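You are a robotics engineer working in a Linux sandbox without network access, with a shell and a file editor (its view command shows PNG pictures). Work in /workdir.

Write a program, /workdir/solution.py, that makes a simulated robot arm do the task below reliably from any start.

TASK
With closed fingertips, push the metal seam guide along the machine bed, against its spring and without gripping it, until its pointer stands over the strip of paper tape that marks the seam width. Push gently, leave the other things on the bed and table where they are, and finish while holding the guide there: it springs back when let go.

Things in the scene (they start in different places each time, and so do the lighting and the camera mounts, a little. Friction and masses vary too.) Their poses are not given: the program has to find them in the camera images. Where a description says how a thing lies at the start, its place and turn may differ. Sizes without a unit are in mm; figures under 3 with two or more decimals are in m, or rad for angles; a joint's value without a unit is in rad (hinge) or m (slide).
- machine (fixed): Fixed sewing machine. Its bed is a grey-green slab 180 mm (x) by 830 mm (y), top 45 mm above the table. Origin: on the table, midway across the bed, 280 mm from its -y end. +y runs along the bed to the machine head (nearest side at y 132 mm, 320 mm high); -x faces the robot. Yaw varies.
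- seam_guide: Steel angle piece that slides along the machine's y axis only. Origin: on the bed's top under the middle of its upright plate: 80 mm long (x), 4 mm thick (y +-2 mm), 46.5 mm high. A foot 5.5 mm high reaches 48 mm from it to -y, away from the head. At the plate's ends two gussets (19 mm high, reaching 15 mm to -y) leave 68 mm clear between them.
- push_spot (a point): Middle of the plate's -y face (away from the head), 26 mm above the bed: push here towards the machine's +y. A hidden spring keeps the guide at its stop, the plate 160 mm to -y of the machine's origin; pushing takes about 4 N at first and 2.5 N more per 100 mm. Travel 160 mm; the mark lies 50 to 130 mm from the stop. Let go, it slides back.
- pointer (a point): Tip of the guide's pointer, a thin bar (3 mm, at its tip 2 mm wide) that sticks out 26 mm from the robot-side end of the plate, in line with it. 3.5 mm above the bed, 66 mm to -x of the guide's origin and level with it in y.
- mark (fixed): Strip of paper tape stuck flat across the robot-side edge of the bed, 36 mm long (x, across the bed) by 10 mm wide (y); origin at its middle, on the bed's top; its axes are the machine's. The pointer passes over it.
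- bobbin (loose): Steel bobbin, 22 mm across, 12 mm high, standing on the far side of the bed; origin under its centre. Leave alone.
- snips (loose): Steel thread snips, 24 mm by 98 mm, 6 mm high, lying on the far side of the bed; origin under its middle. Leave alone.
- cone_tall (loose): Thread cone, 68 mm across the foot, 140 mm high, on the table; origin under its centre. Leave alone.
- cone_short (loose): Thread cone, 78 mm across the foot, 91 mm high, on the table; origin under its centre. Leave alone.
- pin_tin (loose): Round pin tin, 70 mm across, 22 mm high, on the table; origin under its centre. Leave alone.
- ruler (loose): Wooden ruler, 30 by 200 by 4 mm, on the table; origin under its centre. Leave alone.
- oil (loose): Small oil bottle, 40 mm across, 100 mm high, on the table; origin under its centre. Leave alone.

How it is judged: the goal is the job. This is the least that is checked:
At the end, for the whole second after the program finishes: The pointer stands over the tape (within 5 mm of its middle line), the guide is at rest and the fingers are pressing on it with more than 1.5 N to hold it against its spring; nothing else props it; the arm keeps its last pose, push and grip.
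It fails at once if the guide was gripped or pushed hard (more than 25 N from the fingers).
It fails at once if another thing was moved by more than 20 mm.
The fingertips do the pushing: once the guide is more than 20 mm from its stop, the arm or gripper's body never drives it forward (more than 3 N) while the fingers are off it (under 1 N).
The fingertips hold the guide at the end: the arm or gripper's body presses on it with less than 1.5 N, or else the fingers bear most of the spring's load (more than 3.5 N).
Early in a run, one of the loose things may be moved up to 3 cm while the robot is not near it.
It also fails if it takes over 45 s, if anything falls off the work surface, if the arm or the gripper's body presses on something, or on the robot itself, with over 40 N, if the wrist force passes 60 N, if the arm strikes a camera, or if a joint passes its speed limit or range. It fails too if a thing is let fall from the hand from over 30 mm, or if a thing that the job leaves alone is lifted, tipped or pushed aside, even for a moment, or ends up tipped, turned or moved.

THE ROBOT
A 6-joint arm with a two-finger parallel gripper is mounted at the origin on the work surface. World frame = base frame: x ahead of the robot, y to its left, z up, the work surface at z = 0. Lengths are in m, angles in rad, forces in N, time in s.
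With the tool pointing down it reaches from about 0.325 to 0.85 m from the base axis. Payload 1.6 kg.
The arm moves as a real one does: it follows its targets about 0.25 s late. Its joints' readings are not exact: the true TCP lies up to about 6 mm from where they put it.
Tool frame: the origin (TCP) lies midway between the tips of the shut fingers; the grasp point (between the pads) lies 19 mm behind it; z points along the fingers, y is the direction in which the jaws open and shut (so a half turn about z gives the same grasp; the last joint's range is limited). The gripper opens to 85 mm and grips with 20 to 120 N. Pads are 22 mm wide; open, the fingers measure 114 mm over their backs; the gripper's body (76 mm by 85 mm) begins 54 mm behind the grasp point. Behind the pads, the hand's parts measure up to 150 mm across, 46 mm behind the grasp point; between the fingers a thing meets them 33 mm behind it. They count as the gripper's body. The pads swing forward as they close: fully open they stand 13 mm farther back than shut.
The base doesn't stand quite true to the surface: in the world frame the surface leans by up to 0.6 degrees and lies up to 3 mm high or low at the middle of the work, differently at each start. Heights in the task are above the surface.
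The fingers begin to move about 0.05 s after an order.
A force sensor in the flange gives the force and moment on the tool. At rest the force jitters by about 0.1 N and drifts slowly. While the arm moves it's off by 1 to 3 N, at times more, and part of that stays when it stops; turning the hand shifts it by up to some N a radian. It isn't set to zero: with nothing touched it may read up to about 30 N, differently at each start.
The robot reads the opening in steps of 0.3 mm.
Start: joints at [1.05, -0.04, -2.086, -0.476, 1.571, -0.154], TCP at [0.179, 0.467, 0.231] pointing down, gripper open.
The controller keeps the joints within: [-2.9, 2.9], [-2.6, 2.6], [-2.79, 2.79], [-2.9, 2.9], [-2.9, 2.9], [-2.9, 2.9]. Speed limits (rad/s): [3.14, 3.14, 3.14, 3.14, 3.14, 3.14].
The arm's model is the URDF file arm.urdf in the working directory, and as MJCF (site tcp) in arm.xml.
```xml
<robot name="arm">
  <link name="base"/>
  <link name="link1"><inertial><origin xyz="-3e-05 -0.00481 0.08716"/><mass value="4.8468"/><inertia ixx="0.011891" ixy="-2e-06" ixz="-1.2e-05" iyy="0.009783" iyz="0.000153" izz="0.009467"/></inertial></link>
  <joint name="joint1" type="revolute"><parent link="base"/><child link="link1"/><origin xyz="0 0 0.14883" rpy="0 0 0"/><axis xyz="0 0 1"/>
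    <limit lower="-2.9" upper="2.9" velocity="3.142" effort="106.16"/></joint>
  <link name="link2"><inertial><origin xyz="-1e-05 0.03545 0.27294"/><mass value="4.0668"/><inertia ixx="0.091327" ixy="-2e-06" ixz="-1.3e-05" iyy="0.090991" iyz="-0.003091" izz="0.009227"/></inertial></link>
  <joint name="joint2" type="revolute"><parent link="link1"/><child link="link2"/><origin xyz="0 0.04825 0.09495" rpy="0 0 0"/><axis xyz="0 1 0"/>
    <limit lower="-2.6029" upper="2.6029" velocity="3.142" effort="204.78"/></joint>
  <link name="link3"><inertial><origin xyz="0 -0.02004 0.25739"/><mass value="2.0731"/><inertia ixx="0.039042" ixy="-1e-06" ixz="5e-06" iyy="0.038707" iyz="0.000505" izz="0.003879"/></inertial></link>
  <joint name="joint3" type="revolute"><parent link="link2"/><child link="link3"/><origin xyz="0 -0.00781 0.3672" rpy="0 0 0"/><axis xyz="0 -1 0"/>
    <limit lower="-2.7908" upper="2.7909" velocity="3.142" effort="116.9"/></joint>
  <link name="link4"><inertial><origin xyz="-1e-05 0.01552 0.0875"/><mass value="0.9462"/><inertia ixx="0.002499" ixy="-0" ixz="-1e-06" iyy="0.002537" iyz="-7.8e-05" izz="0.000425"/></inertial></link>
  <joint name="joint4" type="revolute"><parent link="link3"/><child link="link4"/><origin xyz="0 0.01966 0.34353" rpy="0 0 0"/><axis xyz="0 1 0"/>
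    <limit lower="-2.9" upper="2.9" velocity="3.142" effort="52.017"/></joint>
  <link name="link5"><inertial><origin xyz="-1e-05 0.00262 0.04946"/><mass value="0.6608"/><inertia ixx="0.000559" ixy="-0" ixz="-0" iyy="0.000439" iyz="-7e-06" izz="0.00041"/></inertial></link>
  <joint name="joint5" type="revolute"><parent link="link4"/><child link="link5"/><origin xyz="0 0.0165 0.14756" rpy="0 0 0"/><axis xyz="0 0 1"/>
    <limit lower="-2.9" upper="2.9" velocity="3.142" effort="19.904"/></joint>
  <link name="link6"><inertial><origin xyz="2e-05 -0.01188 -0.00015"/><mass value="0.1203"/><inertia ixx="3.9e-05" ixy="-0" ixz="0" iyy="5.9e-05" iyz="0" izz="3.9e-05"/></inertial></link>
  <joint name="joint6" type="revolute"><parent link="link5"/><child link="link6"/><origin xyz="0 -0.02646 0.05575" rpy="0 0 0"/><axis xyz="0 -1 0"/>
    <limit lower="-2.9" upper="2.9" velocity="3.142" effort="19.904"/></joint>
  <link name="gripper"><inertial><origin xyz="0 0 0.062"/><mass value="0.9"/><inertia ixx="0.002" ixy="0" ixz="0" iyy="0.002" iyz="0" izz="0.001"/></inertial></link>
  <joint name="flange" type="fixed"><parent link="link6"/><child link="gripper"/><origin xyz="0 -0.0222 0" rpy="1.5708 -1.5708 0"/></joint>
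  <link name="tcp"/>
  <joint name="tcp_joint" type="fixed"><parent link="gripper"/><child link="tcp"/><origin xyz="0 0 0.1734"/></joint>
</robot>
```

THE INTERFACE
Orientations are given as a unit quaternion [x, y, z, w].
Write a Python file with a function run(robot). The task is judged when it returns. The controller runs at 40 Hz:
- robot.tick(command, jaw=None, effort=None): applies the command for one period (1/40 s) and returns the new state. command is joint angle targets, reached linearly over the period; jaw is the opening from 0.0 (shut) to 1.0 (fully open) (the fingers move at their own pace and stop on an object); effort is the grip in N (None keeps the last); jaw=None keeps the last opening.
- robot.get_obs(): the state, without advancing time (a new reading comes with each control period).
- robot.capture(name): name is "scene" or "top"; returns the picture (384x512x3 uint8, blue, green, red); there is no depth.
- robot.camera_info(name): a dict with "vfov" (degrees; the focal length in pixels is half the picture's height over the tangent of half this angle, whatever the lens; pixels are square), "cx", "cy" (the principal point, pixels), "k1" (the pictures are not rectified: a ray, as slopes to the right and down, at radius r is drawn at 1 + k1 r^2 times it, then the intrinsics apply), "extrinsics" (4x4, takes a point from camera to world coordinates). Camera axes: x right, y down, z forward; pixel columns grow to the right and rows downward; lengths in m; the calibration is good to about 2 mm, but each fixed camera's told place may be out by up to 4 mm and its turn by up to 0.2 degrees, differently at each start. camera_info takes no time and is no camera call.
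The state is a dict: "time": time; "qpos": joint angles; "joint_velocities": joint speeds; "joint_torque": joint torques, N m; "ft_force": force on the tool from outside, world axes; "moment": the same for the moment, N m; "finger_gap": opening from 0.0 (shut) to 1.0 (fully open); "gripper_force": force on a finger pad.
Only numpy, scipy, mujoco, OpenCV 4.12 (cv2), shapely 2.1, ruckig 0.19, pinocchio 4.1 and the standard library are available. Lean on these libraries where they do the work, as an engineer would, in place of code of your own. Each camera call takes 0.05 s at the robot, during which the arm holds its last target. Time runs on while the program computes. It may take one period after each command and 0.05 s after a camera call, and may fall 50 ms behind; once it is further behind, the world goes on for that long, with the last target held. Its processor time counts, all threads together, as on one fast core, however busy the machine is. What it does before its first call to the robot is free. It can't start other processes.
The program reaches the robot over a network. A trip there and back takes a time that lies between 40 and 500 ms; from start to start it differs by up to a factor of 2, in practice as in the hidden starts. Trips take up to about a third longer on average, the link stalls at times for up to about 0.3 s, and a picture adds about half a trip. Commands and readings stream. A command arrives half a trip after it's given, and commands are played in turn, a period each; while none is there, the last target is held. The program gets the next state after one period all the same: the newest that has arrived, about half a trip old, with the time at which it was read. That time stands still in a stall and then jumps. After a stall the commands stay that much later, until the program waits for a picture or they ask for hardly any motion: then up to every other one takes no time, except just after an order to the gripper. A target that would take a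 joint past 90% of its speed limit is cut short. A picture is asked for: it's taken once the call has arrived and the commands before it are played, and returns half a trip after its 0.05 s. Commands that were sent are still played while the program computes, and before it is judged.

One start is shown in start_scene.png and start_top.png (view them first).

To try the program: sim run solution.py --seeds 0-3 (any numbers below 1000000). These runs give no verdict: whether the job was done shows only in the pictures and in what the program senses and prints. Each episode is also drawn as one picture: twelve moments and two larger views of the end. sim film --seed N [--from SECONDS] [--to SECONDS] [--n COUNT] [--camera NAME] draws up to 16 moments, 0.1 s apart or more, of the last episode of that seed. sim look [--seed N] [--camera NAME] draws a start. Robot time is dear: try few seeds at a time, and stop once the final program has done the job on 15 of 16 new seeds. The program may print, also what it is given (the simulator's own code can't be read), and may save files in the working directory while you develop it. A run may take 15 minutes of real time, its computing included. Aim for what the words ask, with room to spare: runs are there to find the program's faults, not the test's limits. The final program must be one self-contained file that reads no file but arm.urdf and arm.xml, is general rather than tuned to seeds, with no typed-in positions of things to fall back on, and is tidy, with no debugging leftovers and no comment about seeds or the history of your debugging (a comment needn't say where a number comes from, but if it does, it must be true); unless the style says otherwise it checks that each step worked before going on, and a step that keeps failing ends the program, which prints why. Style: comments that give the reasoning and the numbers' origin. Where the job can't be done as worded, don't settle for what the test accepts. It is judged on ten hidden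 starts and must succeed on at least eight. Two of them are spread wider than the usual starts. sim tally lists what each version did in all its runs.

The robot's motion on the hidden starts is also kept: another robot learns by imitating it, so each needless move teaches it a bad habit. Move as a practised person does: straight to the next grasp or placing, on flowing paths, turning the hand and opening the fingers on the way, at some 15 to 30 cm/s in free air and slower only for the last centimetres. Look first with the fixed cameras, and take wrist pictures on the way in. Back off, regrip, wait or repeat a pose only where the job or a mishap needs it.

View /workdir/start_scene.png

View /workdir/start_top.png

```bash
cd /workdir; ls -la; cat arm.xml; sim --help; sim run --help; sim look --help; nproc
```

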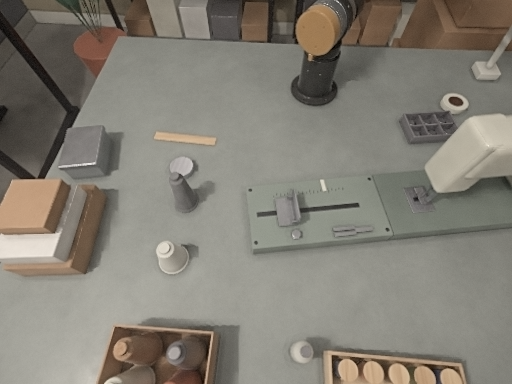

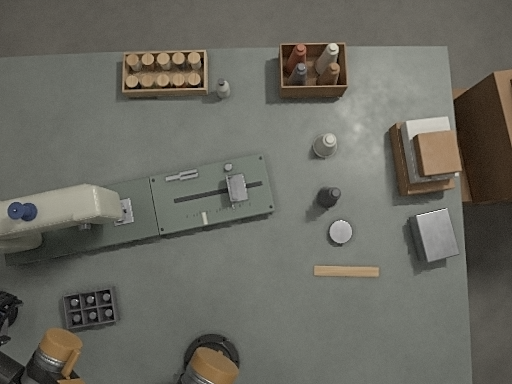

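```text
total 516
drwxr-xr-x  3 agent agent   4096 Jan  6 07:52 .
drwxr-xr-x 23 root  root    4096 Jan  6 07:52 ..
-rw-r--r--  1 agent agent   3058 Jan  1  1970 arm.urdf
-rw-r--r--  1 agent agent   2099 Jan  1  1970 arm.xml
drwxr-xr-x  2 agent agent   4096 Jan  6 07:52 pics
-rw-r--r--  1 agent agent 245285 Jan  1  1970 start_scene.png
-rw-r--r--  1 agent agent 258652 Jan  1  1970 start_top.png
<mujoco model="arm">
  <compiler angle="radian" eulerseq="XYZ"/>
  <worldbody>
    <body name="link1" pos="0 0 0.14883" euler="0 0 0">
      <joint name="joint1" axis="0 0 1" range="-2.9 2.9" armature="0.575"/>
      <inertial pos="-3e-05 -0.00481 0.08716" mass="4.8468" fullinertia="0.011891 0.009783 0.009467 -2e-06 -1.2e-05 0.000153"/>
      <body name="link2" pos="0 0.04825 0.09495" euler="0 0 0">
        <joint name="joint2" axis="0 1 0" range="-2.6029 2.6029" armature="0.982"/>
        <inertial pos="-1e-05 0.03545 0.27294" mass="4.0668" fullinertia="0.091327 0.090991 0.009227 -2e-06 -1.3e-05 -0.003091"/>
        <body name="link3" pos="0 -0.00781 0.3672" euler="0 0 0">
          <joint name="joint3" axis="0 -1 0" range="-2.7908 2.7909" armature="0.412"/>
          <inertial pos="0 -0.02004 0.25739" mass="2.0731" fullinertia="0.039042 0.038707 0.003879 -1e-06 5e-06 0.000505"/>
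          <body name="link4" pos="0 0.01966 0.34353" euler="0 0 0">
            <joint name="joint4" axis="0 1 0" range="-2.9 2.9" armature="0.0703"/>
            <inertial pos="-1e-05 0.01552 0.0875" mass="0.9462" fullinertia="0.002499 0.002537 0.000425 -0 -1e-06 -7.8e-05"/>
            <body name="link5" pos="0 0.0165 0.14756" euler="0 0 0">
              <joint name="joint5" axis="0 0 1" range="-2.9 2.9" armature="0.0204"/>
              <inertial pos="-1e-05 0.00262 0.04946" mass="0.6608" fullinertia="0.000559 0.000439 0.00041 -0 -0 -7e-06"/>
              <body name="link6" pos="0 -0.02646 0.05575" euler="0 0 0">
                <joint name="joint6" axis="0 -1 0" range="-2.9 2.9" armature="0.0141"/>
                <inertial pos="2e-05 -0.01188 -0.00015" mass="0.1203" fullinertia="3.9e-05 5.9e-05 3.9e-05 -0 0 0"/>
                <body name="gripper" pos="0 -0.0222 0" euler="1.5708 -1.5708 0">
                  <inertial pos="0 0 0.062" mass="0.9" diaginertia="0.002 0.002 0.001"/>
                  <site name="tcp" pos="0 0 0.1734"/>
                </body>
              </body>
            </body>
          </body>
        </body>
      </body>
    </body>
  </worldbody>
</mujoco>usage: sim [-h] {run,look,film,tally} ...

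positional arguments:
  {run,look,film,tally}

options:
  -h, --help            show this help message and exit
usage: sim run [-h] [--seeds SEEDS] [--film] program

positional arguments:
  program

options:
  -h, --help     show this help message and exit
  --seeds SEEDS
  --film
usage: sim look [-h] [--seed SEED] [--camera CAMERA]

options:
  -h, --help       show this help message and exit
  --seed SEED
  --camera CAMERA
4
```

```bash
cd /workdir; for s in 1 2 3; do sim look --seed $s; done; ls pics; mkdir -p dev; cat > dev/probe.py <<'E'
import numpy as np, cv2, pickle, time, os
def run(robot):
    d={}
    o=robot.get_obs(); print(o)
    for n in ("top","scene"):
        d[n]=robot.capture(n); d[n+"_info"]=robot.camera_info(n); print(d[n+"_info"], robot.get_obs()["time"])
    k=len([f for f in os.listdir("/workdir/dev") if f.endswith(".pkl")])
    pickle.dump(d,open("/workdir/dev/s%d_%d.pkl"%(k,int(d["top"].sum())%10000),"wb"))
E
sim run dev/probe.py --seeds 0-1; ls dev pics
```

```text
picture: /workdir/pics/look_1.png
picture: /workdir/pics/look_2.png
picture: /workdir/pics/look_3.png
look_1.png
look_2.png
look_3.png
seed 0: ran (1.57 s)
  peaks (forces smoothed over 0.04 s; joint_speed as a share of its limit): {'wrist_N': 0.04, 'joint_speed': 0.0}
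  printed:
    {'time': 0.0, 'qpos': array([ 1.05045985, -0.03800465, -2.08864642, -0.47340242,  1.56987486,
           -0.15387421]), 'joint_velocities': array([ 0.00043797, -0.00046845, -0.00080931, -0.00076283, -0.00089562,
            0.00022028]), 'joint_torque': array([ 2.09136867e-02, -1.51713261e+01,  1.64743115e+01, -4.31061954e+00,
           -9.12595720e-03,  2.15492636e-02]), 'ft_force': array([  7.02918406,  13.49932524, -22.61068222]), 'moment': array([ 0.34009474, -0.42482774, -0.14725919]), 'gripper_force': 0.0, 'finger_gap': 1.0016861826697891}
    {'vfov': 51.557089285038614, 'cx': 258.9320453255523, 'cy': 193.7600320703443, 'k1': -0.0700028117892712, 'extrinsics': array([[-0.00591494, -0.99308352,  0.11726101,  0.37410342],
           [-0.99997665,  0.0062754 ,  0.00270504, -0.16518045],
           [-0.00342219, -0.11724227, -0.99309745,  1.20638712],
           [ 0.        ,  0.        ,  0.        ,  1.        ]])} 0.1083
    {'vfov': 68.65729398632833, 'cx': 255.7009300171681, 'cy': 195.17136643487737, 'k1': 0.01763237225225693, 'extrinsics': array([[-0.07469574,  0.8792687 , -0.47043289,  0.84377479],
           [ 0.99715712,  0.07054689, -0.02647288, -0.12813447],
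           [ 0.00991081, -0.47107292, -0.8820386 ,  0.71726331],
           [ 0.        ,  0.        ,  0.        ,  1.        ]])} 0.2417
seed 1: ran (1.6 s)
  peaks (forces smoothed over 0.04 s; joint_speed as a share of its limit): {'wrist_N': 0.02, 'joint_speed': 0.0}
  printed:
    {'time': 0.0, 'qpos': array([ 1.0513637 , -0.0397592 , -2.08869616, -0.47346505,  1.57245565,
           -0.1537829 ]), 'joint_velocities': array([-1.90569636e-04,  1.08966436e-05, -8.00441649e-04, -2.14875367e-04,
            1.14372480e-03,  9.66027138e-04]), 'joint_torque': array([ -0.08029074, -19.73554597,  16.58147318,  -4.314995  ,
             0.04904269,   0.05011828]), 'ft_force': array([  2.00729853, -12.87697706,  -5.8306773 ]), 'moment': array([-0.14036521,  0.05192364, -0.15375164]), 'gripper_force': 0.0, 'finger_gap': 1.0016861826697891}
    {'vfov': 51.557089285038614, 'cx': 258.9320453255523, 'cy': 193.7600320703443, 'k1': -0.0700028117892712, 'extrinsics': array([[-2.01234955e-02, -9.92781869e-01,  1.18233688e-01,
             3.69026339e-01],
           [-9.99796739e-01,  2.01284135e-02, -1.15264330e-03,
            -1.47975293e-01],
           [-1.23553320e-03, -1.18232851e-01, -9.92985129e-01,
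             1.22740885e+00],
           [ 0.00000000e+00,  0.00000000e+00,  0.00000000e+00,
             1.00000000e+00]])} 0.1083
    {'vfov': 68.65729398632833, 'cx': 255.7009300171681, 'cy': 195.17136643487737, 'k1': 0.01763237225225693, 'extrinsics': array([[ 0.01683885,  0.86591849, -0.49990162,  0.85117302],
           [ 0.99984744, -0.01226185,  0.01243948, -0.14577077],
           [ 0.00464186, -0.50003482, -0.86599286,  0.6750456 ],
           [ 0.        ,  0.        ,  0.        ,  1.        ]])} 0.2583
2 run
dev:
probe.py
s0_8529.pkl
s1_9042.pkl

pics:
look_1.png
look_2.png
look_3.png
```

```bash
cd /workdir; cat > dev/z.py <<'E'
import pickle,glob,cv2,numpy as np
rows=[]
for f in sorted(glob.glob('dev/s*.pkl')):
    d=pickle.load(open(f,'rb'))
    rows.append(np.hstack([d['top'],d['scene']]))
cv2.imwrite('dev/a.png',np.vstack(rows))
d=pickle.load(open(sorted(glob.glob('dev/s*.pkl'))[0],'rb'))
a=cv2.imread('start_top.png')[140:260,130:290];b=cv2.imread('start_scene.png')[150:270,240:400]
cv2.imwrite('dev/b.png',cv2.resize(np.vstack([a,b]),None,fx=6,fy=6,interpolation=cv2.INTER_CUBIC))
cv2.imwrite('dev/c.png',np.vstack([cv2.imread('pics/look_%d.png'%i) for i in (1,2,3)]))
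E
python3 dev/z.py
```

View /workdir/dev/b.png

View /workdir/dev/c.png

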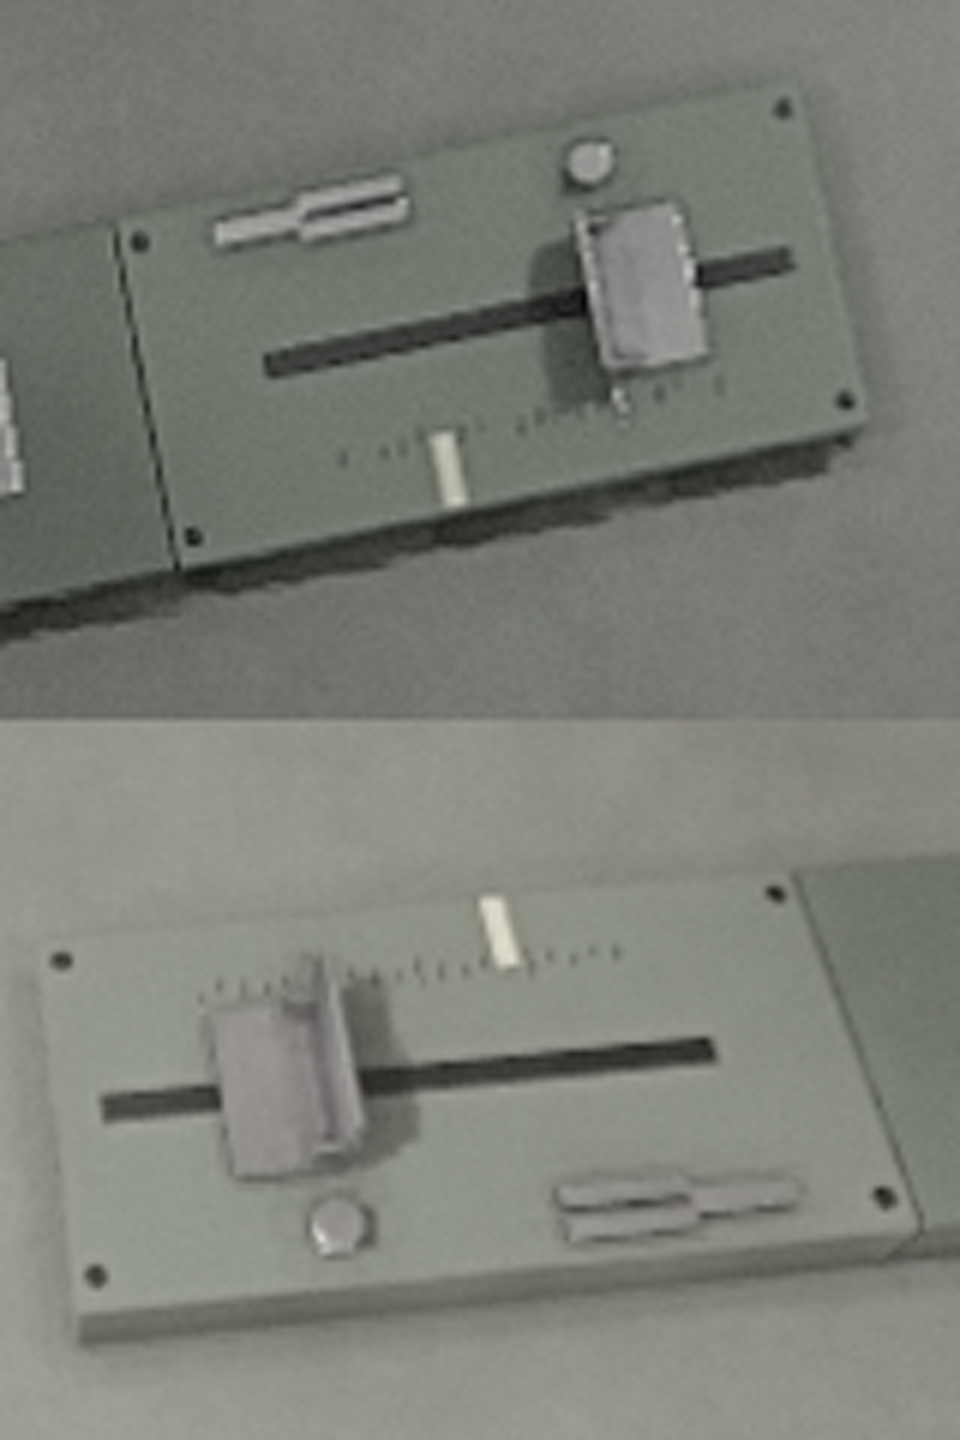

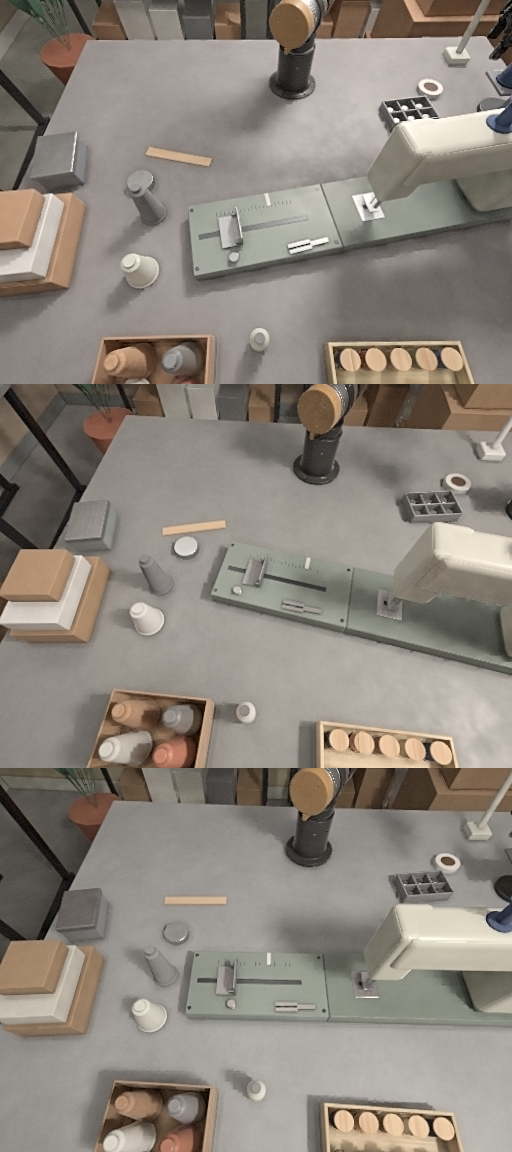

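```bash
cd /workdir; sed -i 's/; print(o)//; s/; print(d\[n+"_info"\].*$//' dev/probe.py; sim run dev/probe.py --seeds 2-9 | grep seed; cat > dev/rect.py <<'E'
import pickle,glob,cv2,numpy as np
def proj(info,P):
    T=info['extrinsics'];c=(P-T[:3,3])@T[:3,:3];s=c[...,:2]/c[...,2:]
    s=s*(1+info['k1']*(s**2).sum(-1,keepdims=True))
    return s*192/np.tan(np.radians(info['vfov'])/2)+[info['cx'],info['cy']]
def rect(im,info,xs,ys,z):
    X,Y=np.meshgrid(xs,ys,indexing='ij');uv=proj(info,np.stack([X,Y,X*0+z],-1)).astype('f4')
    return cv2.remap(im,uv[...,0],uv[...,1],cv2.INTER_CUBIC)
if __name__=='__main__':
    rows=[]
    for f in sorted(glob.glob('dev/s*.pkl')):
        d=pickle.load(open(f,'rb'))
        rows.append(np.hstack([rect(d[n],d[n+'_info'],np.arange(.25,.7,.002),np.arange(-.5,.45,.002),.045) for n in('top','scene')]))
    cv2.imwrite('dev/a.png',np.hstack([np.vstack(rows[:5]),np.vstack(rows[5:10])]))
E
python3 dev/rect.py
```

View /workdir/dev/a.png

```text
seed 2: ran (1.66 s)
seed 3: ran (1.59 s)
seed 4: ran (1.65 s)
seed 5: ran (1.7 s)
seed 6: ran (1.58 s)
seed 7: ran (1.58 s)
seed 8: ran (1.66 s)
seed 9: ran (1.62 s)
```

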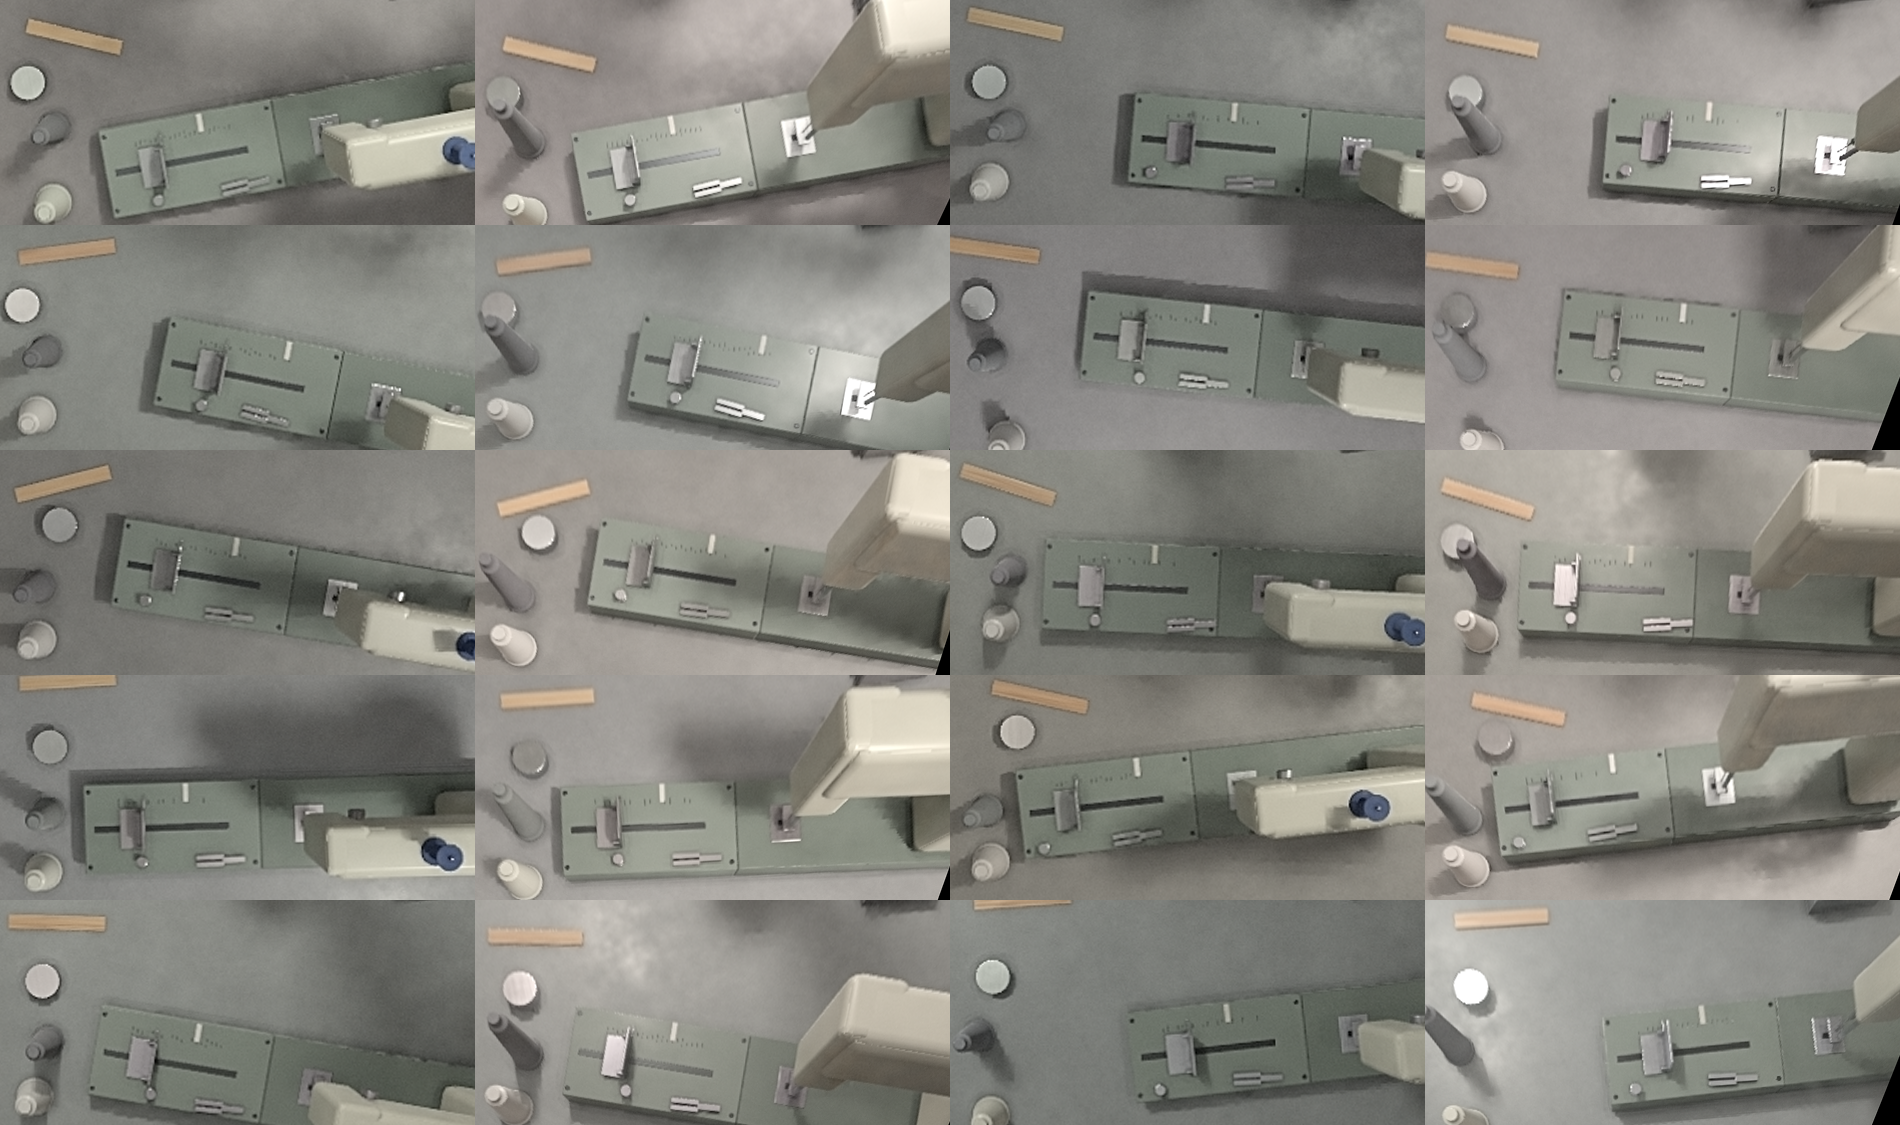

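```bash
cd /workdir; cat > dev/fit.py <<'E'
import sys; sys.path.insert(0,'dev')
from rect import *
from scipy.optimize import least_squares
import itertools
def unproj(info,uv,z):
    T=info['extrinsics'];d=(np.atleast_2d(uv)-[info['cx'],info['cy']])*np.tan(np.radians(info['vfov'])/2)/192
    s=d.copy()
    for _ in range(6): s=d/(1+info['k1']*(s**2).sum(-1,keepdims=True))
    r=np.c_[s,np.ones(len(s))]@T[:3,:3].T
    return T[:3,3]+r*((z-T[2,3])/r[:,2:])
def dots(im):
    g=np.log(cv2.cvtColor(im,cv2.COLOR_BGR2GRAY).astype('f4')+5)
    r=cv2.GaussianBlur(cv2.morphologyEx(g,cv2.MORPH_BLACKHAT,np.ones((5,5),'u1')),(0,0),.9)
    v,u=np.nonzero((r==cv2.dilate(r,np.ones((5,5),'u1')))&(r>.12))
    k=(u>3)&(v>3)&(u<508)&(v<380);u,v=u[k],v[k]
    out=[]
    for a,b in zip(u,v):
        p=r[b-1:b+2,a-1:a+2]
        out.append((a+.5*(p[1,0]-p[1,2])/(p[1,0]+p[1,2]-2*p[1,1]-1e-9),b+.5*(p[0,1]-p[2,1])/(p[0,1]+p[2,1]-2*p[1,1]-1e-9)))
    return np.array(out),r[v,u]
from scipy.spatial import cKDTree
S=np.array([[-.078,-.268],[.078,-.268],[-.078,.058],[.078,.058]])
def mrect(im,info,pose,xs,ys,z):
    X,Y=np.meshgrid(xs,ys,indexing='ij');c,s=np.cos(pose[2]),np.sin(pose[2])
    uv=proj(info,np.stack([pose[0]+c*X-s*Y,pose[1]+s*X+c*Y,X*0+z],-1)).astype('f4')
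    return cv2.remap(im,uv[...,0],uv[...,1],cv2.INTER_CUBIC)
acc={'top':[],'scene':[]}
for f in sorted(glob.glob('dev/s*.pkl')):
    d=pickle.load(open(f,'rb'))
    for n in ('top','scene'):
        uv,w=dots(d[n]);P=unproj(d[n+'_info'],uv,.045)[:,:2];k=(P[:,0]>.3)&(P[:,0]<.72)&(abs(P[:,1]+.1)<.35);P=P[k];w=w[k];t=cKDTree(P);best=[]
        for i,j in itertools.permutations(range(len(P)),2):
            e=P[j]-P[i]
            if abs(np.hypot(*e)-.156)<.01 and e[0]>.13:
                u=e/np.hypot(*e);v=np.array([-u[1],u[0]])
                for L in np.arange(.31,.34,.004):
                    dd,ii=t.query([P[i]+v*L,P[j]+v*L])
                    if dd.max()<.005: best.append((w[[i,j,*ii]].min()-20*dd.max(),[i,j,*ii]))
        if not best: print(f,n,'none');continue
        ii=max(best)[1];Q=P[ii]
        c=Q.mean(0);v=Q[2:].mean(0)-Q[:2].mean(0);yaw=np.arctan2(-v[0],v[1]);L=np.hypot(*v);v/=L
        pose=[*(c+v*.105),yaw]
        print(f,n,np.round(pose,4),'L %.4f W %.4f %.4f'%(L,np.hypot(*(Q[0]-Q[1])),np.hypot(*(Q[2]-Q[3]))),w[ii].round(2))
        acc[n].append(mrect(d[n],d[n+'_info'],pose,np.arange(-.11,.11,.0004),np.arange(-.3,.2,.0004),.045))
out=np.vstack([np.mean(acc[n],0) for n in acc]).astype('u1')
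np.save('dev/mean.npy',out)
cv2.imwrite('dev/a.png',cv2.convertScaleAbs(out,alpha=1.6,beta=-60))
E
python3 dev/fit.py
```

View /workdir/dev/a.png

```text
dev/s0_8529.pkl top [ 0.5493 -0.0139  0.1794] L 0.3298 W 0.1497 0.1493 [0.44 0.36 0.45 0.44]
dev/s0_8529.pkl scene none
dev/s1_9042.pkl top [ 0.5758  0.0975 -0.1978] L 0.3320 W 0.1508 0.1515 [0.57 0.6  0.56 0.65]
dev/s1_9042.pkl scene none
dev/s2_7839.pkl top [ 0.5191  0.0099 -0.1634] L 0.3310 W 0.1508 0.1507 [0.59 0.66 0.46 0.54]
dev/s2_7839.pkl scene [ 0.5127  0.0121 -0.1572] L 0.3289 W 0.1492 0.1501 [0.4  0.34 0.61 0.6 ]
dev/s3_6927.pkl top [ 0.5498 -0.0527  0.0331] L 0.3300 W 0.1509 0.1502 [0.65 0.67 0.45 0.43]
dev/s3_6927.pkl scene [ 0.5499 -0.0494  0.0343] L 0.3287 W 0.1493 0.1485 [0.57 0.73 0.54 0.62]
dev/s4_2964.pkl top [ 0.5971 -0.0377 -0.1702] L 0.3308 W 0.1497 0.1496 [0.54 0.53 0.53 0.57]
dev/s4_2964.pkl scene [ 0.5951 -0.0362 -0.1662] L 0.3336 W 0.1517 0.1519 [0.17 0.38 0.33 0.5 ]
dev/s5_8443.pkl top [ 0.5493  0.1405 -0.0908] L 0.3304 W 0.1499 0.1494 [0.59 0.67 0.51 0.69]
dev/s5_8443.pkl scene [ 0.5482  0.1393 -0.0838] L 0.3303 W 0.1507 0.1546 [0.6  0.61 0.18 0.29]
dev/s6_2181.pkl top [ 0.4987  0.0447 -0.1092] L 0.3311 W 0.1500 0.1499 [0.6  0.5  0.63 0.45]
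dev/s6_2181.pkl scene [ 0.497   0.0473 -0.1079] L 0.3318 W 0.1499 0.1505 [0.57 0.56 0.36 0.56]
dev/s7_5540.pkl top [ 0.5298 -0.0353 -0.0465] L 0.3309 W 0.1503 0.1501 [0.45 0.44 0.58 0.69]
dev/s7_5540.pkl scene [ 0.531  -0.0331 -0.0467] L 0.3326 W 0.1511 0.1498 [0.35 0.48 0.24 0.54]
dev/s8_6042.pkl top [ 0.4978 -0.0836  0.1106] L 0.3297 W 0.1496 0.1487 [0.69 0.55 0.57 0.63]
dev/s8_6042.pkl scene [ 0.4901 -0.0831  0.1119] L 0.3297 W 0.1504 0.1504 [0.58 0.51 0.46 0.49]
dev/s9_1465.pkl top [0.5347 0.1399 0.1145] L 0.3304 W 0.1503 0.1503 [0.64 0.49 0.77 0.74]
dev/s9_1465.pkl scene [0.5382 0.1398 0.1139] L 0.3276 W 0.1498 0.1487 [0.42 0.57 0.6  0.63]
```

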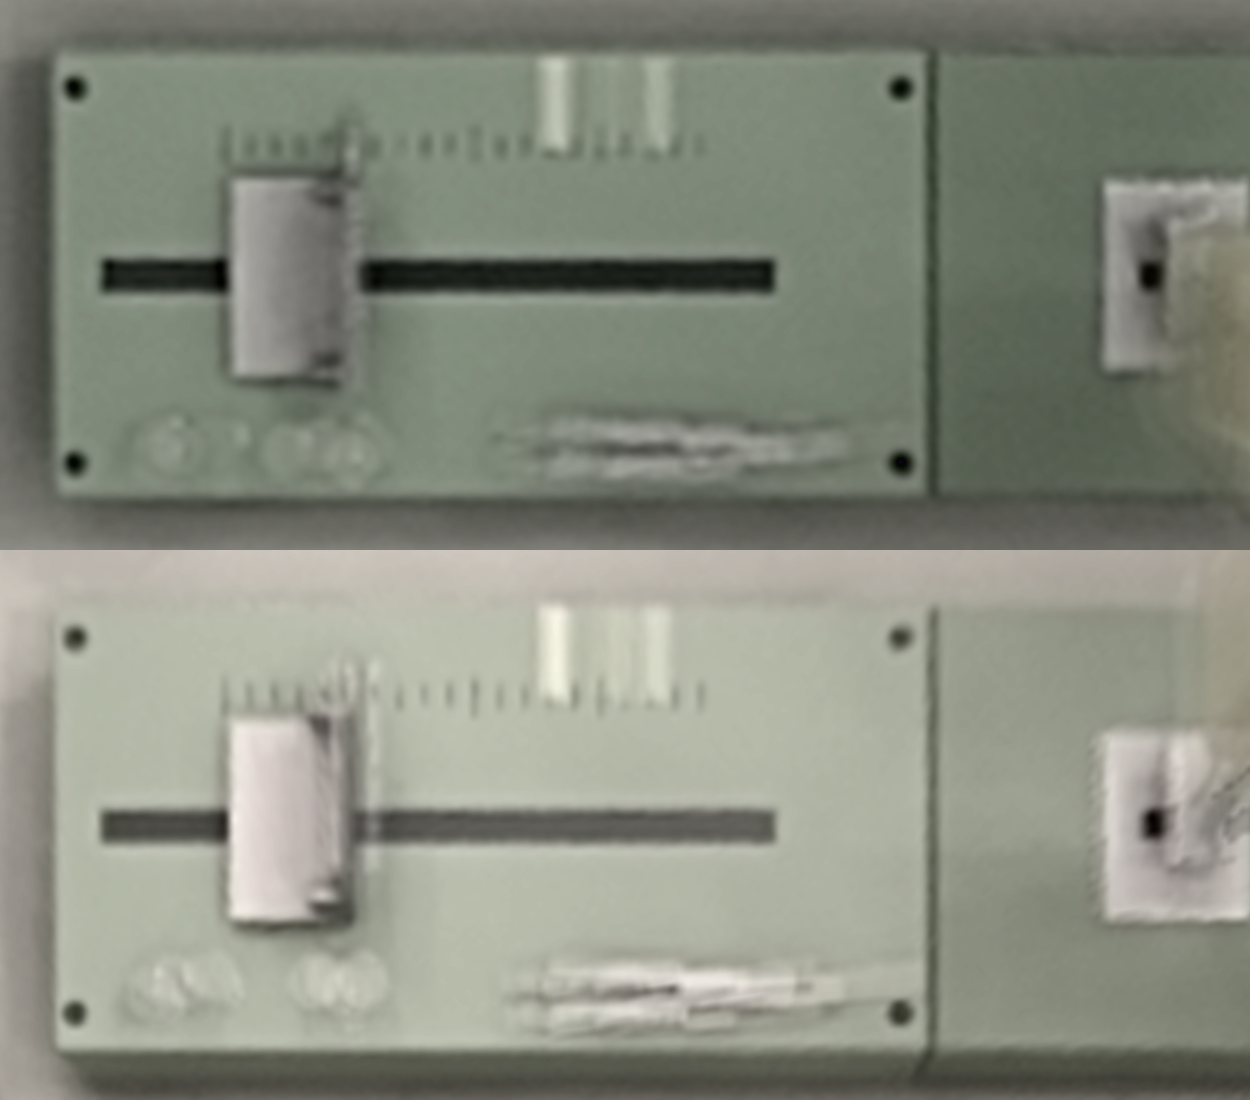

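```bash
cd /workdir; cat > solution.py <<'E'
"""Push the sewing machine's seam guide to the tape with shut fingertips and hold it there."""
from dataclasses import dataclass

import cv2
import mujoco
import numpy as np
from ruckig import InputParameter, OutputParameter, Result, Ruckig
from scipy.interpolate import BSpline
from scipy.optimize import least_squares
from scipy.spatial.transform import Rotation, Slerp
from shapely import LineString, Point, box

cv2.setNumThreads(1)
DT = 1 / 40

# Machine frame: axes as in the task, but z = 0 on the bed's top. From the task's text:
BED_HEIGHT = 0.045
STOP_Y = -0.160                     # the plate's middle with the guide at its stop
PLATE_HALF = 0.002
PUSH_HEIGHT = 0.026
MARK_TRAVEL = (0.050, 0.130)
PAD_HALF = 0.011
HEAD = box(-0.090, 0.132, 0.090, 0.550)   # the whole bed from the head's near side on
# Measured on rectified pictures averaged over several starts:
SCREWS = np.array([[-0.075, -0.270], [0.075, -0.270], [-0.075, 0.060], [0.075, 0.060]])
SLOT_Y = (-0.260, 0.010)
SLOT_HALF = 0.007
JOINT_Y = 0.073                     # dark line across the bed between slide plate and machine
TAPE_X = -0.070

# The fingers lean so that their tips lead and the wider linkage stays off the plate's top.
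LEAN = np.radians(12)
TIP_HEIGHT = PUSH_HEIGHT - PAD_HALF * np.sin(LEAN)
TOUCH_Y = STOP_Y - PLATE_HALF - PAD_HALF * np.cos(LEAN)   # TCP when the tips meet the plate
# Camera place (4 mm), camera turn (0.2 degrees at 1.2 m: 4 mm) and arm (6 mm) add up to 14 mm.
PLACE_ERROR = 0.014
RUN_UP = PLACE_ERROR + 0.008        # the rest gives a force baseline before the touch
HEAD_CLEARANCE = 0.100              # half of the hand's 150 mm, and 25 mm to spare

FREE_SPEED, FREE_ACCEL = 0.28, 0.6
TOUCH_SPEED = 0.030                 # 0.75 mm per force reading
PUSH_SPEED = 0.080


class Failure(Exception):
    """A step did not work; the message says why."""


# ---------------------------------------------------------------- vision

@dataclass
class Frame:
    """The machine's frame in the world."""
    x: float
    y: float
    yaw: float
    z: float = BED_HEIGHT

    @property
    def rotation(self):
        return Rotation.from_euler("z", self.yaw).as_matrix()

    def to_world(self, points):
        return np.asarray(points) @ self.rotation.T + [self.x, self.y, self.z]

    def from_world(self, points):
        return (np.asarray(points) - [self.x, self.y, self.z]) @ self.rotation


class Picture:
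    """One camera picture with its calibration."""

    def __init__(self, robot, name):
        self.info = robot.camera_info(name)
        # Logarithms turn a change of light or a shadow into a plain offset.
        self.colour = np.log(robot.capture(name).astype(np.float32) + 5)
        self.grey = self.colour.mean(axis=2)

    def project(self, points):
        pose = np.asarray(self.info["extrinsics"])
        rays = (points - pose[:3, 3]) @ pose[:3, :3]
        slopes = rays[..., :2] / rays[..., 2:]
        slopes *= 1 + self.info["k1"] * (slopes ** 2).sum(axis=-1, keepdims=True)
        focal = self.grey.shape[0] / 2 / np.tan(np.radians(self.info["vfov"]) / 2)
        return focal * slopes + [self.info["cx"], self.info["cy"]]

    def rectify(self, layer, frame, xs, ys, z=0.0):
        """A layer of the picture on a level grid of the frame: rows xs, columns ys."""
        grid = np.stack(np.broadcast_arrays(xs[:, None], ys[None, :], z), axis=-1)
        pixels = self.project(frame.to_world(grid)).astype(np.float32)
        return cv2.remap(layer, pixels, None, cv2.INTER_CUBIC, borderMode=cv2.BORDER_REPLICATE)


def bed_pattern(x, y):
    """Darkness of the bed's fixed marks at machine coordinates, the guide at its stop."""
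    under_guide = (y > STOP_Y - 0.050) & (y < STOP_Y + 0.010)
    slot = (abs(x) < SLOT_HALF) & (y > SLOT_Y[0]) & (y < SLOT_Y[1]) & ~under_guide
    pattern = 0.5 * slot + 0.5 * ((abs(y - JOINT_Y) < 0.002) & (abs(x) < 0.088))
    for screw_x, screw_y in SCREWS:
        pattern += np.hypot(x - screw_x, y - screw_y) < 0.005
    return pattern.astype(np.float32)


def search_bed(picture):
    """Rough machine frame: the best match of the bed's pattern within the arm's reach."""
    cell = 0.003
    xs, ys = np.arange(0.15, 0.95, cell), np.arange(-0.65, 0.55, cell)
    view = picture.rectify(picture.grey, Frame(0, 0, 0), xs, ys)
    # Keeps dark marks under 21 mm wide; the cap stops a few black things from outvoting them.
    dark = np.minimum(cv2.morphologyEx(view, cv2.MORPH_BLACKHAT, np.ones((7, 7), np.uint8)), 0.4)
    dx, dy = np.meshgrid(np.arange(-0.21, 0.21, cell), np.arange(-0.30, 0.12, cell), indexing="ij")
    matches = []
    for yaw in np.radians(np.arange(-30, 30.1, 2)):
        cos, sin = np.cos(yaw), np.sin(yaw)
        x, y = cos * dx + sin * dy, cos * dy - sin * dx
        template = cv2.GaussianBlur(bed_pattern(x, y), (0, 0), 0.8)
        # With zero mean over the slide plate, marks where the bed is bare count against a match.
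        plate = (abs(x) < 0.088) & (y > -0.278) & (y < JOINT_Y + 0.010)
        template = (template - template[plate].mean()) * plate
        _, score, _, (col, row) = cv2.minMaxLoc(cv2.matchTemplate(dark, template, cv2.TM_CCORR))
        matches.append((score, xs[row] - dx[0, 0], ys[col] - dy[0, 0], yaw))
    return Frame(*max(matches)[1:])


def fit_screws(picture, rough):
    """The frame that puts the bed's screws where this picture shows them, or None.

    The bed's height is fitted too: it sets the scale, so that lengths along the bed come out
    true even though the table's height and the camera's place are a little off.
    """
    dark = cv2.morphologyEx(picture.grey, cv2.MORPH_BLACKHAT, np.ones((5, 5), np.uint8))
    dark = cv2.GaussianBlur(dark, (0, 0), 0.8)
    window = np.arange(-0.010, 0.0101, 0.00025)
    screws, seen = [], []
    for x, y in SCREWS:
        patch = picture.rectify(dark, rough, x + window, y + window)
        _, depth, _, (col, row) = cv2.minMaxLoc(patch)
        near = np.hypot(window[:, None] - window[row], window[None, :] - window[col]) < 0.005
        weight = np.maximum(patch - 0.6 * depth, 0) * near
        if depth > 0.15:
            offset = np.array([weight.sum(1) @ window, weight.sum(0) @ window]) / weight.sum()
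            screws.append([x, y, 0])
            seen.append(picture.project(rough.to_world([x + offset[0], y + offset[1], 0])))
    if len(seen) < 3:
        return None
    fit = least_squares(lambda p: (picture.project(Frame(*p).to_world(screws)) - seen).ravel(),
                        [rough.x, rough.y, rough.yaw, rough.z])
    good = abs(fit.fun).max() < 0.8 and abs(fit.x[3] - BED_HEIGHT) < 0.025
    return Frame(*fit.x) if good else None


def find_tape(picture, frame):
    """The tape's middle line as machine y, or None."""
    step = 0.0005
    ys = STOP_Y + np.arange(MARK_TRAVEL[0] - 0.030, MARK_TRAVEL[1] + 0.030, step)
    profile = picture.rectify(picture.grey, frame, TAPE_X + np.arange(-0.012, 0.0101, 0.002), ys)
    profile = profile.mean(axis=0, keepdims=True)
    # The tape is 10 mm wide: keep what is brighter than its surroundings and under 20 mm wide.
    bright = cv2.morphologyEx(profile, cv2.MORPH_TOPHAT, np.ones((1, 41), np.uint8))[0]
    peak = np.argmax(np.convolve(bright, np.ones(21), "same"))
    weight = np.clip(bright / bright[peak] - 0.3, 0, 0.4) * (abs(ys - ys[peak]) < 0.009)
    width = weight.sum() / 0.4 * step
    if bright[peak] < 0.10 or not 0.006 < width < 0.014:
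        return None
    return weight @ ys / weight.sum()


def survey(robot):
    """Returns the machine's frame and the travel from the guide's stop to the tape."""
    for _ in range(3):
        pictures = [Picture(robot, name) for name in ("top", "scene")]
        # Glare can hide the marks from one camera; the other then takes the lead.
        for picture in pictures:
            frame = fit_screws(picture, search_bed(picture))
            tape_y = frame and find_tape(picture, frame)
            if tape_y is not None:
                # The fitted height is only a scale; the task's 45 mm is the better height.
                pose = np.asarray(picture.info["extrinsics"])
                along = (BED_HEIGHT - pose[2, 3]) / (frame.z - pose[2, 3])
                x, y = pose[:2, 3] + along * (np.array([frame.x, frame.y]) - pose[:2, 3])
                return Frame(x, y, frame.yaw), tape_y - STOP_Y
    raise Failure("the bed and its tape were not found in the pictures")


# ---------------------------------------------------------------- motion

class Arm:
    """Streams tool poses to the robot and keeps its latest state."""

    def __init__(self, robot):
        self.model = mujoco.MjModel.from_xml_path("arm.xml")
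        self.data = mujoco.MjData(self.model)
        self.robot = robot
        self.state = robot.get_obs()
        self.target = np.array(self.state["qpos"])

    def tool_pose(self, joints):
        self.data.qpos[:] = joints
        mujoco.mj_kinematics(self.model, self.data)
        return self.data.site_xpos[0].copy(), self.data.site_xmat[0].reshape(3, 3).copy()

    def solve(self, position, rotation, joints):
        """Inverse kinematics by Newton steps from nearby joint angles."""
        jacobian = np.zeros((6, 6))
        for _ in range(20):
            at, turn = self.tool_pose(joints)
            error = np.r_[position - at, Rotation.from_matrix(rotation @ turn.T).as_rotvec()]
            if abs(error).max() < 1e-5:
                if (abs(joints) < self.model.jnt_range[:, 1] - 0.03).all():
                    return joints
                break
            mujoco.mj_comPos(self.model, self.data)
            mujoco.mj_jacSite(self.model, self.data, jacobian[:3], jacobian[3:], 0)
            joints = joints + np.linalg.solve(jacobian, error)
        raise Failure(f"the arm cannot reach {np.round(position, 3)}")

    def send(self, joints):
        self.target = joints
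        self.state = self.robot.tick(joints, jaw=0.0, effort=20.0)


def push_rotation(frame, start_rotation):
    """Jaws across the bed, so the pads push with their stiff sides; the nearer of the two turns."""
    fingers = np.array([0, np.sin(LEAN), -np.cos(LEAN)])
    jaws = np.array([np.sign(start_rotation[:, 1] @ frame.rotation[:, 0]) or 1.0, 0, 0])
    return frame.rotation @ np.column_stack([np.cross(jaws, fingers), jaws, fingers])


def approach_curve(start):
    """Points (machine frame) of one curve past the head, down behind the plate and into line."""
    entry_y = TOUCH_Y - RUN_UP
    hook = [[-0.040, entry_y - 0.005, 0.130], [0, entry_y - 0.020, 0.045],
            [0, entry_y - 0.012, TIP_HEIGHT], [0, entry_y, TIP_HEIGHT]]
    clearance = min(HEAD_CLEARANCE, HEAD.distance(Point(start[:2])) - 0.005)
    # Straight in plan view if the head allows it, else bowed towards the robot just enough.
    for bow in np.arange(0, 0.25, 0.01):
        middle = (start + hook[0]) / 2 - [bow, 0, 0]
        middle[2] = start[2]
        knots = [0, 0, 0, 0, 0.6, 0.85, 1, 1, 1, 1]
        points = BSpline(knots, np.vstack([start, middle, hook]), 3)(np.linspace(0, 1, 600))
        if HEAD.distance(LineString(points[:, :2])) >= clearance:
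            return points
    raise Failure("no way past the machine's head")


def approach(arm, frame):
    """Flies to the start of the run-up, turning and shutting on the way; arrives moving."""
    position, start_rotation = arm.tool_pose(arm.target)
    rotation = push_rotation(frame, start_rotation)
    turn = Slerp([0, 1], Rotation.from_matrix([start_rotation, rotation]))
    points = frame.to_world(approach_curve(frame.from_world(position)))
    arc = np.r_[0, np.cumsum(np.linalg.norm(np.diff(points, axis=0), axis=1))]
    plan, done, speed = [arm.target], 0.0, 0.0
    while True:
        # The speed fades with the distance left, over about the last 10 cm.
        speed = min(speed + FREE_ACCEL * DT, FREE_SPEED, TOUCH_SPEED + 2.5 * (arc[-1] - done))
        done += speed * DT
        if done >= arc[-1]:
            break
        # Turning shifts the force reading, so it ends well before the touch.
        share = min(done / (arc[-1] - 0.08), 1)
        point = np.array([np.interp(done, arc, axis) for axis in points.T])
        plan.append(arm.solve(point, turn(share ** 2 * (3 - 2 * share)).as_matrix(), plan[-1]))
    for joints in plan[1:]:
        arm.send(joints)
    return rotation


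class Pusher:
    """Moves the fingertips along the guide's line and finds the touch by the wrist force."""

    def __init__(self, arm, frame, rotation):
        self.arm, self.frame, self.rotation = arm, frame, rotation
        self.profile, self.order, self.step = Ruckig(1, DT), InputParameter(1), OutputParameter(1)
        self.order.current_position = [self.tool_y(arm.target)]
        self.order.current_velocity = [TOUCH_SPEED]
        self.order.max_acceleration = [0.2]
        self.order.max_jerk = [1.5]

    def tool_y(self, joints):
        return self.frame.from_world(self.arm.tool_pose(joints)[0])[1]

    def advance(self, goal, speed):
        """One period towards the goal; True once the command has arrived there."""
        self.order.target_position, self.order.max_velocity = [goal], [speed]
        result = self.profile.update(self.order, self.step)
        self.step.pass_to_input(self.order)
        point = self.frame.to_world([0, self.step.new_position[0], TIP_HEIGHT])
        self.arm.send(self.arm.solve(point, self.rotation, self.arm.target))
        return result == Result.Finished


def run(robot):
    arm = Arm(robot)
    frame, travel = survey(robot)
    print(frame, travel)
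    pusher = Pusher(arm, frame, approach(arm, frame))
    for _ in range(60):
        pusher.advance(TOUCH_Y + travel, TOUCH_SPEED)
    while not pusher.advance(TOUCH_Y + travel, PUSH_SPEED):
        pass
    for _ in range(40):
        pusher.advance(TOUCH_Y + travel, PUSH_SPEED)
    Picture(robot, "scene"); Picture(robot, "top")
E
cat > dev/off.py <<'E'
import sys,glob,pickle,time,numpy as np
sys.path.insert(0,'.')
import solution as S
class R:
    def __init__(s,d): s.d=d
    def capture(s,n): return s.d[n]
    def camera_info(s,n): return s.d[n+'_info']
    def get_obs(s): return {'qpos':np.array([1.05,-0.04,-2.086,-0.476,1.571,-0.154])}
    def tick(s,q,**k): s.q.append(q); return {'qpos':q}
if __name__=='__main__':
  for f in sorted(glob.glob('dev/s*.pkl')):
    r=R(pickle.load(open(f,'rb')));r.q=[]
    for n in('top','scene'):
        p=S.Picture(r,n);t=time.time();a=S.search_bed(p);t=time.time()-t;b=S.fit_screws(p,a)
        print(f,n,np.round([a.x,a.y,a.yaw],3),b and np.round([b.x,b.y,b.yaw,b.z],4),b and round(S.find_tape(p,b)+.16,4),round(t,2))
    fr,tr=S.survey(r);arm=S.Arm(r);t=time.time();S.approach(arm,fr);q=np.array(r.q)
    P=np.array([arm.tool_pose(x)[0] for x in q])
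    print('   ',round(time.time()-t,2),len(q)/40,'rmin',np.hypot(*P[:,:2].T).min().round(3),'qd',(abs(np.diff(q,axis=0)).max(0)*40).round(2),q[-1].round(2))
  print((fr.from_world(P)[::4]*1000).round())
E
python3 dev/off.py
```

```text
dev/s0_8529.pkl top [ 0.549 -0.014  0.175] [ 0.5496 -0.014   0.179   0.044 ] 0.0841 0.06
dev/s0_8529.pkl scene [0.588 0.34  0.175] None None 0.06
    0.03 3.85 rmin 0.33 qd [0.95 0.76 0.68 0.26 0.12 1.22] [-0.52  0.56 -1.8  -0.65  1.73 -2.28]
dev/s1_9042.pkl top [ 0.576  0.097 -0.209] [ 0.5745  0.0965 -0.1971  0.0524] 0.1231 0.05
dev/s1_9042.pkl scene [ 0.567  0.097 -0.209] None None 0.05
    0.02 3.375 rmin 0.388 qd [0.81 0.77 0.43 0.38 0.16 0.92] [-0.4   0.41 -2.14 -0.94  1.78 -1.77]
dev/s2_7839.pkl top [ 0.522  0.01  -0.175] [ 0.5188  0.0098 -0.1637  0.0484] 0.1091 0.05
dev/s2_7839.pkl scene [ 0.516  0.01  -0.175] [ 0.5115  0.0122 -0.1586  0.0426] 0.1089 0.05
    0.02 3.575 rmin 0.345 qd [0.92 0.83 0.49 0.41 0.15 1.04] [-0.59  0.36 -2.18 -0.88  1.76 -2.  ]
dev/s3_6927.pkl top [ 0.549 -0.053  0.035] [ 0.5498 -0.0528  0.033   0.0451] 0.0853 0.05
dev/s3_6927.pkl scene [ 0.549 -0.05   0.035] [ 0.5486 -0.0495  0.0351  0.0422] 0.0852 0.05
    0.02 3.9 rmin 0.342 qd [0.91 0.75 0.62 0.27 0.12 1.11] [-0.61  0.53 -1.85 -0.68  1.74 -2.22]
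dev/s4_2964.pkl top [ 0.597 -0.038 -0.175] [ 0.5968 -0.0378 -0.1701  0.0468] 0.0802 0.05
dev/s4_2964.pkl scene [ 0.597 -0.035 -0.175] [ 0.5982 -0.0359 -0.1662  0.0519] 0.0799 0.05
    0.02 3.85 rmin 0.369 qd [0.84 0.73 0.56 0.27 0.13 0.94] [-0.58  0.53 -1.89 -0.76  1.76 -1.99]
dev/s5_8443.pkl top [ 0.552  0.139 -0.105] [ 0.5492  0.1405 -0.0899  0.0453] 0.0808 0.05
dev/s5_8443.pkl scene [ 0.546  0.139 -0.07 ] None None 0.05
    0.02 3.25 rmin 0.394 qd [0.81 0.78 0.42 0.4  0.17 0.99] [-0.33  0.39 -2.17 -0.94  1.77 -1.82]
dev/s6_2181.pkl top [ 0.498  0.043 -0.105] [ 0.4983  0.0444 -0.1089  0.0484] 0.1198 0.05
dev/s6_2181.pkl scene [ 0.498  0.049 -0.105] [ 0.4986  0.0468 -0.1093  0.0479] 0.12 0.05
    0.02 3.45 rmin 0.347 qd [0.92 0.85 0.49 0.46 0.16 1.08] [-0.54  0.32 -2.24 -0.91  1.76 -2.01]
dev/s7_5540.pkl top [ 0.528 -0.035 -0.035] [ 0.5295 -0.0353 -0.0465  0.0478] 0.1006 0.05
dev/s7_5540.pkl scene [ 0.645  0.319 -0.035] None None 0.05
    0.02 3.775 rmin 0.345 qd [0.91 0.77 0.53 0.32 0.13 1.08] [-0.62  0.45 -1.99 -0.76  1.75 -2.15]
dev/s8_6042.pkl top [ 0.498 -0.083  0.105] [ 0.498  -0.0837  0.1106  0.043 ] 0.1241 0.05
dev/s8_6042.pkl scene [ 0.492 -0.083  0.105] [ 0.49   -0.0832  0.1123  0.0449] 0.124 0.05
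    0.03 4.0 rmin 0.275 qd [1.15 0.91 0.67 0.46 0.12 1.38] [-0.68  0.5  -1.89 -0.67  1.72 -2.37]
dev/s9_1465.pkl top [0.537 0.139 0.105] [0.5346 0.1396 0.114  0.0467] 0.0807 0.05
dev/s9_1465.pkl scene [0.54  0.139 0.105] [0.5363 0.141  0.1134 0.041 ] 0.0808 0.05
    0.02 3.325 rmin 0.403 qd [0.78 0.74 0.42 0.35 0.16 1.09] [-0.31  0.44 -2.05 -0.83  1.76 -2.  ]
[[-316.  365.  187.]
 [-313.  360.  187.]
 [-308.  350.  187.]
 [-301.  334.  186.]
 [-291.  314.  186.]
 [-278.  289.  186.]
 [-266.  264.  185.]
 [-254.  238.  184.]
 [-242.  213.  182.]
 [-229.  188.  181.]
 [-217.  163.  179.]
 [-205.  138.  177.]
 [-192.  113.  175.]
 [-180.   88.  172.]
 [-167.   63.  169.]
 [-155.   38.  165.]
 [-143.   14.  161.]
 [-130.  -11.  157.]
 [-117.  -36.  152.]
 [-105.  -60.  146.]
 [ -92.  -84.  140.]
 [ -79. -108.  133.]
 [ -66. -131.  125.]
 [ -53. -154.  115.]
 [ -39. -175.  103.]
 [ -26. -194.   88.]
 [ -15. -205.   73.]
 [  -8. -210.   59.]
 [  -4. -211.   46.]
 [  -1. -210.   37.]
 [  -0. -207.   30.]
 [  -0. -203.   25.]
 [  -0. -199.   24.]
 [  -0. -195.   24.]]
```

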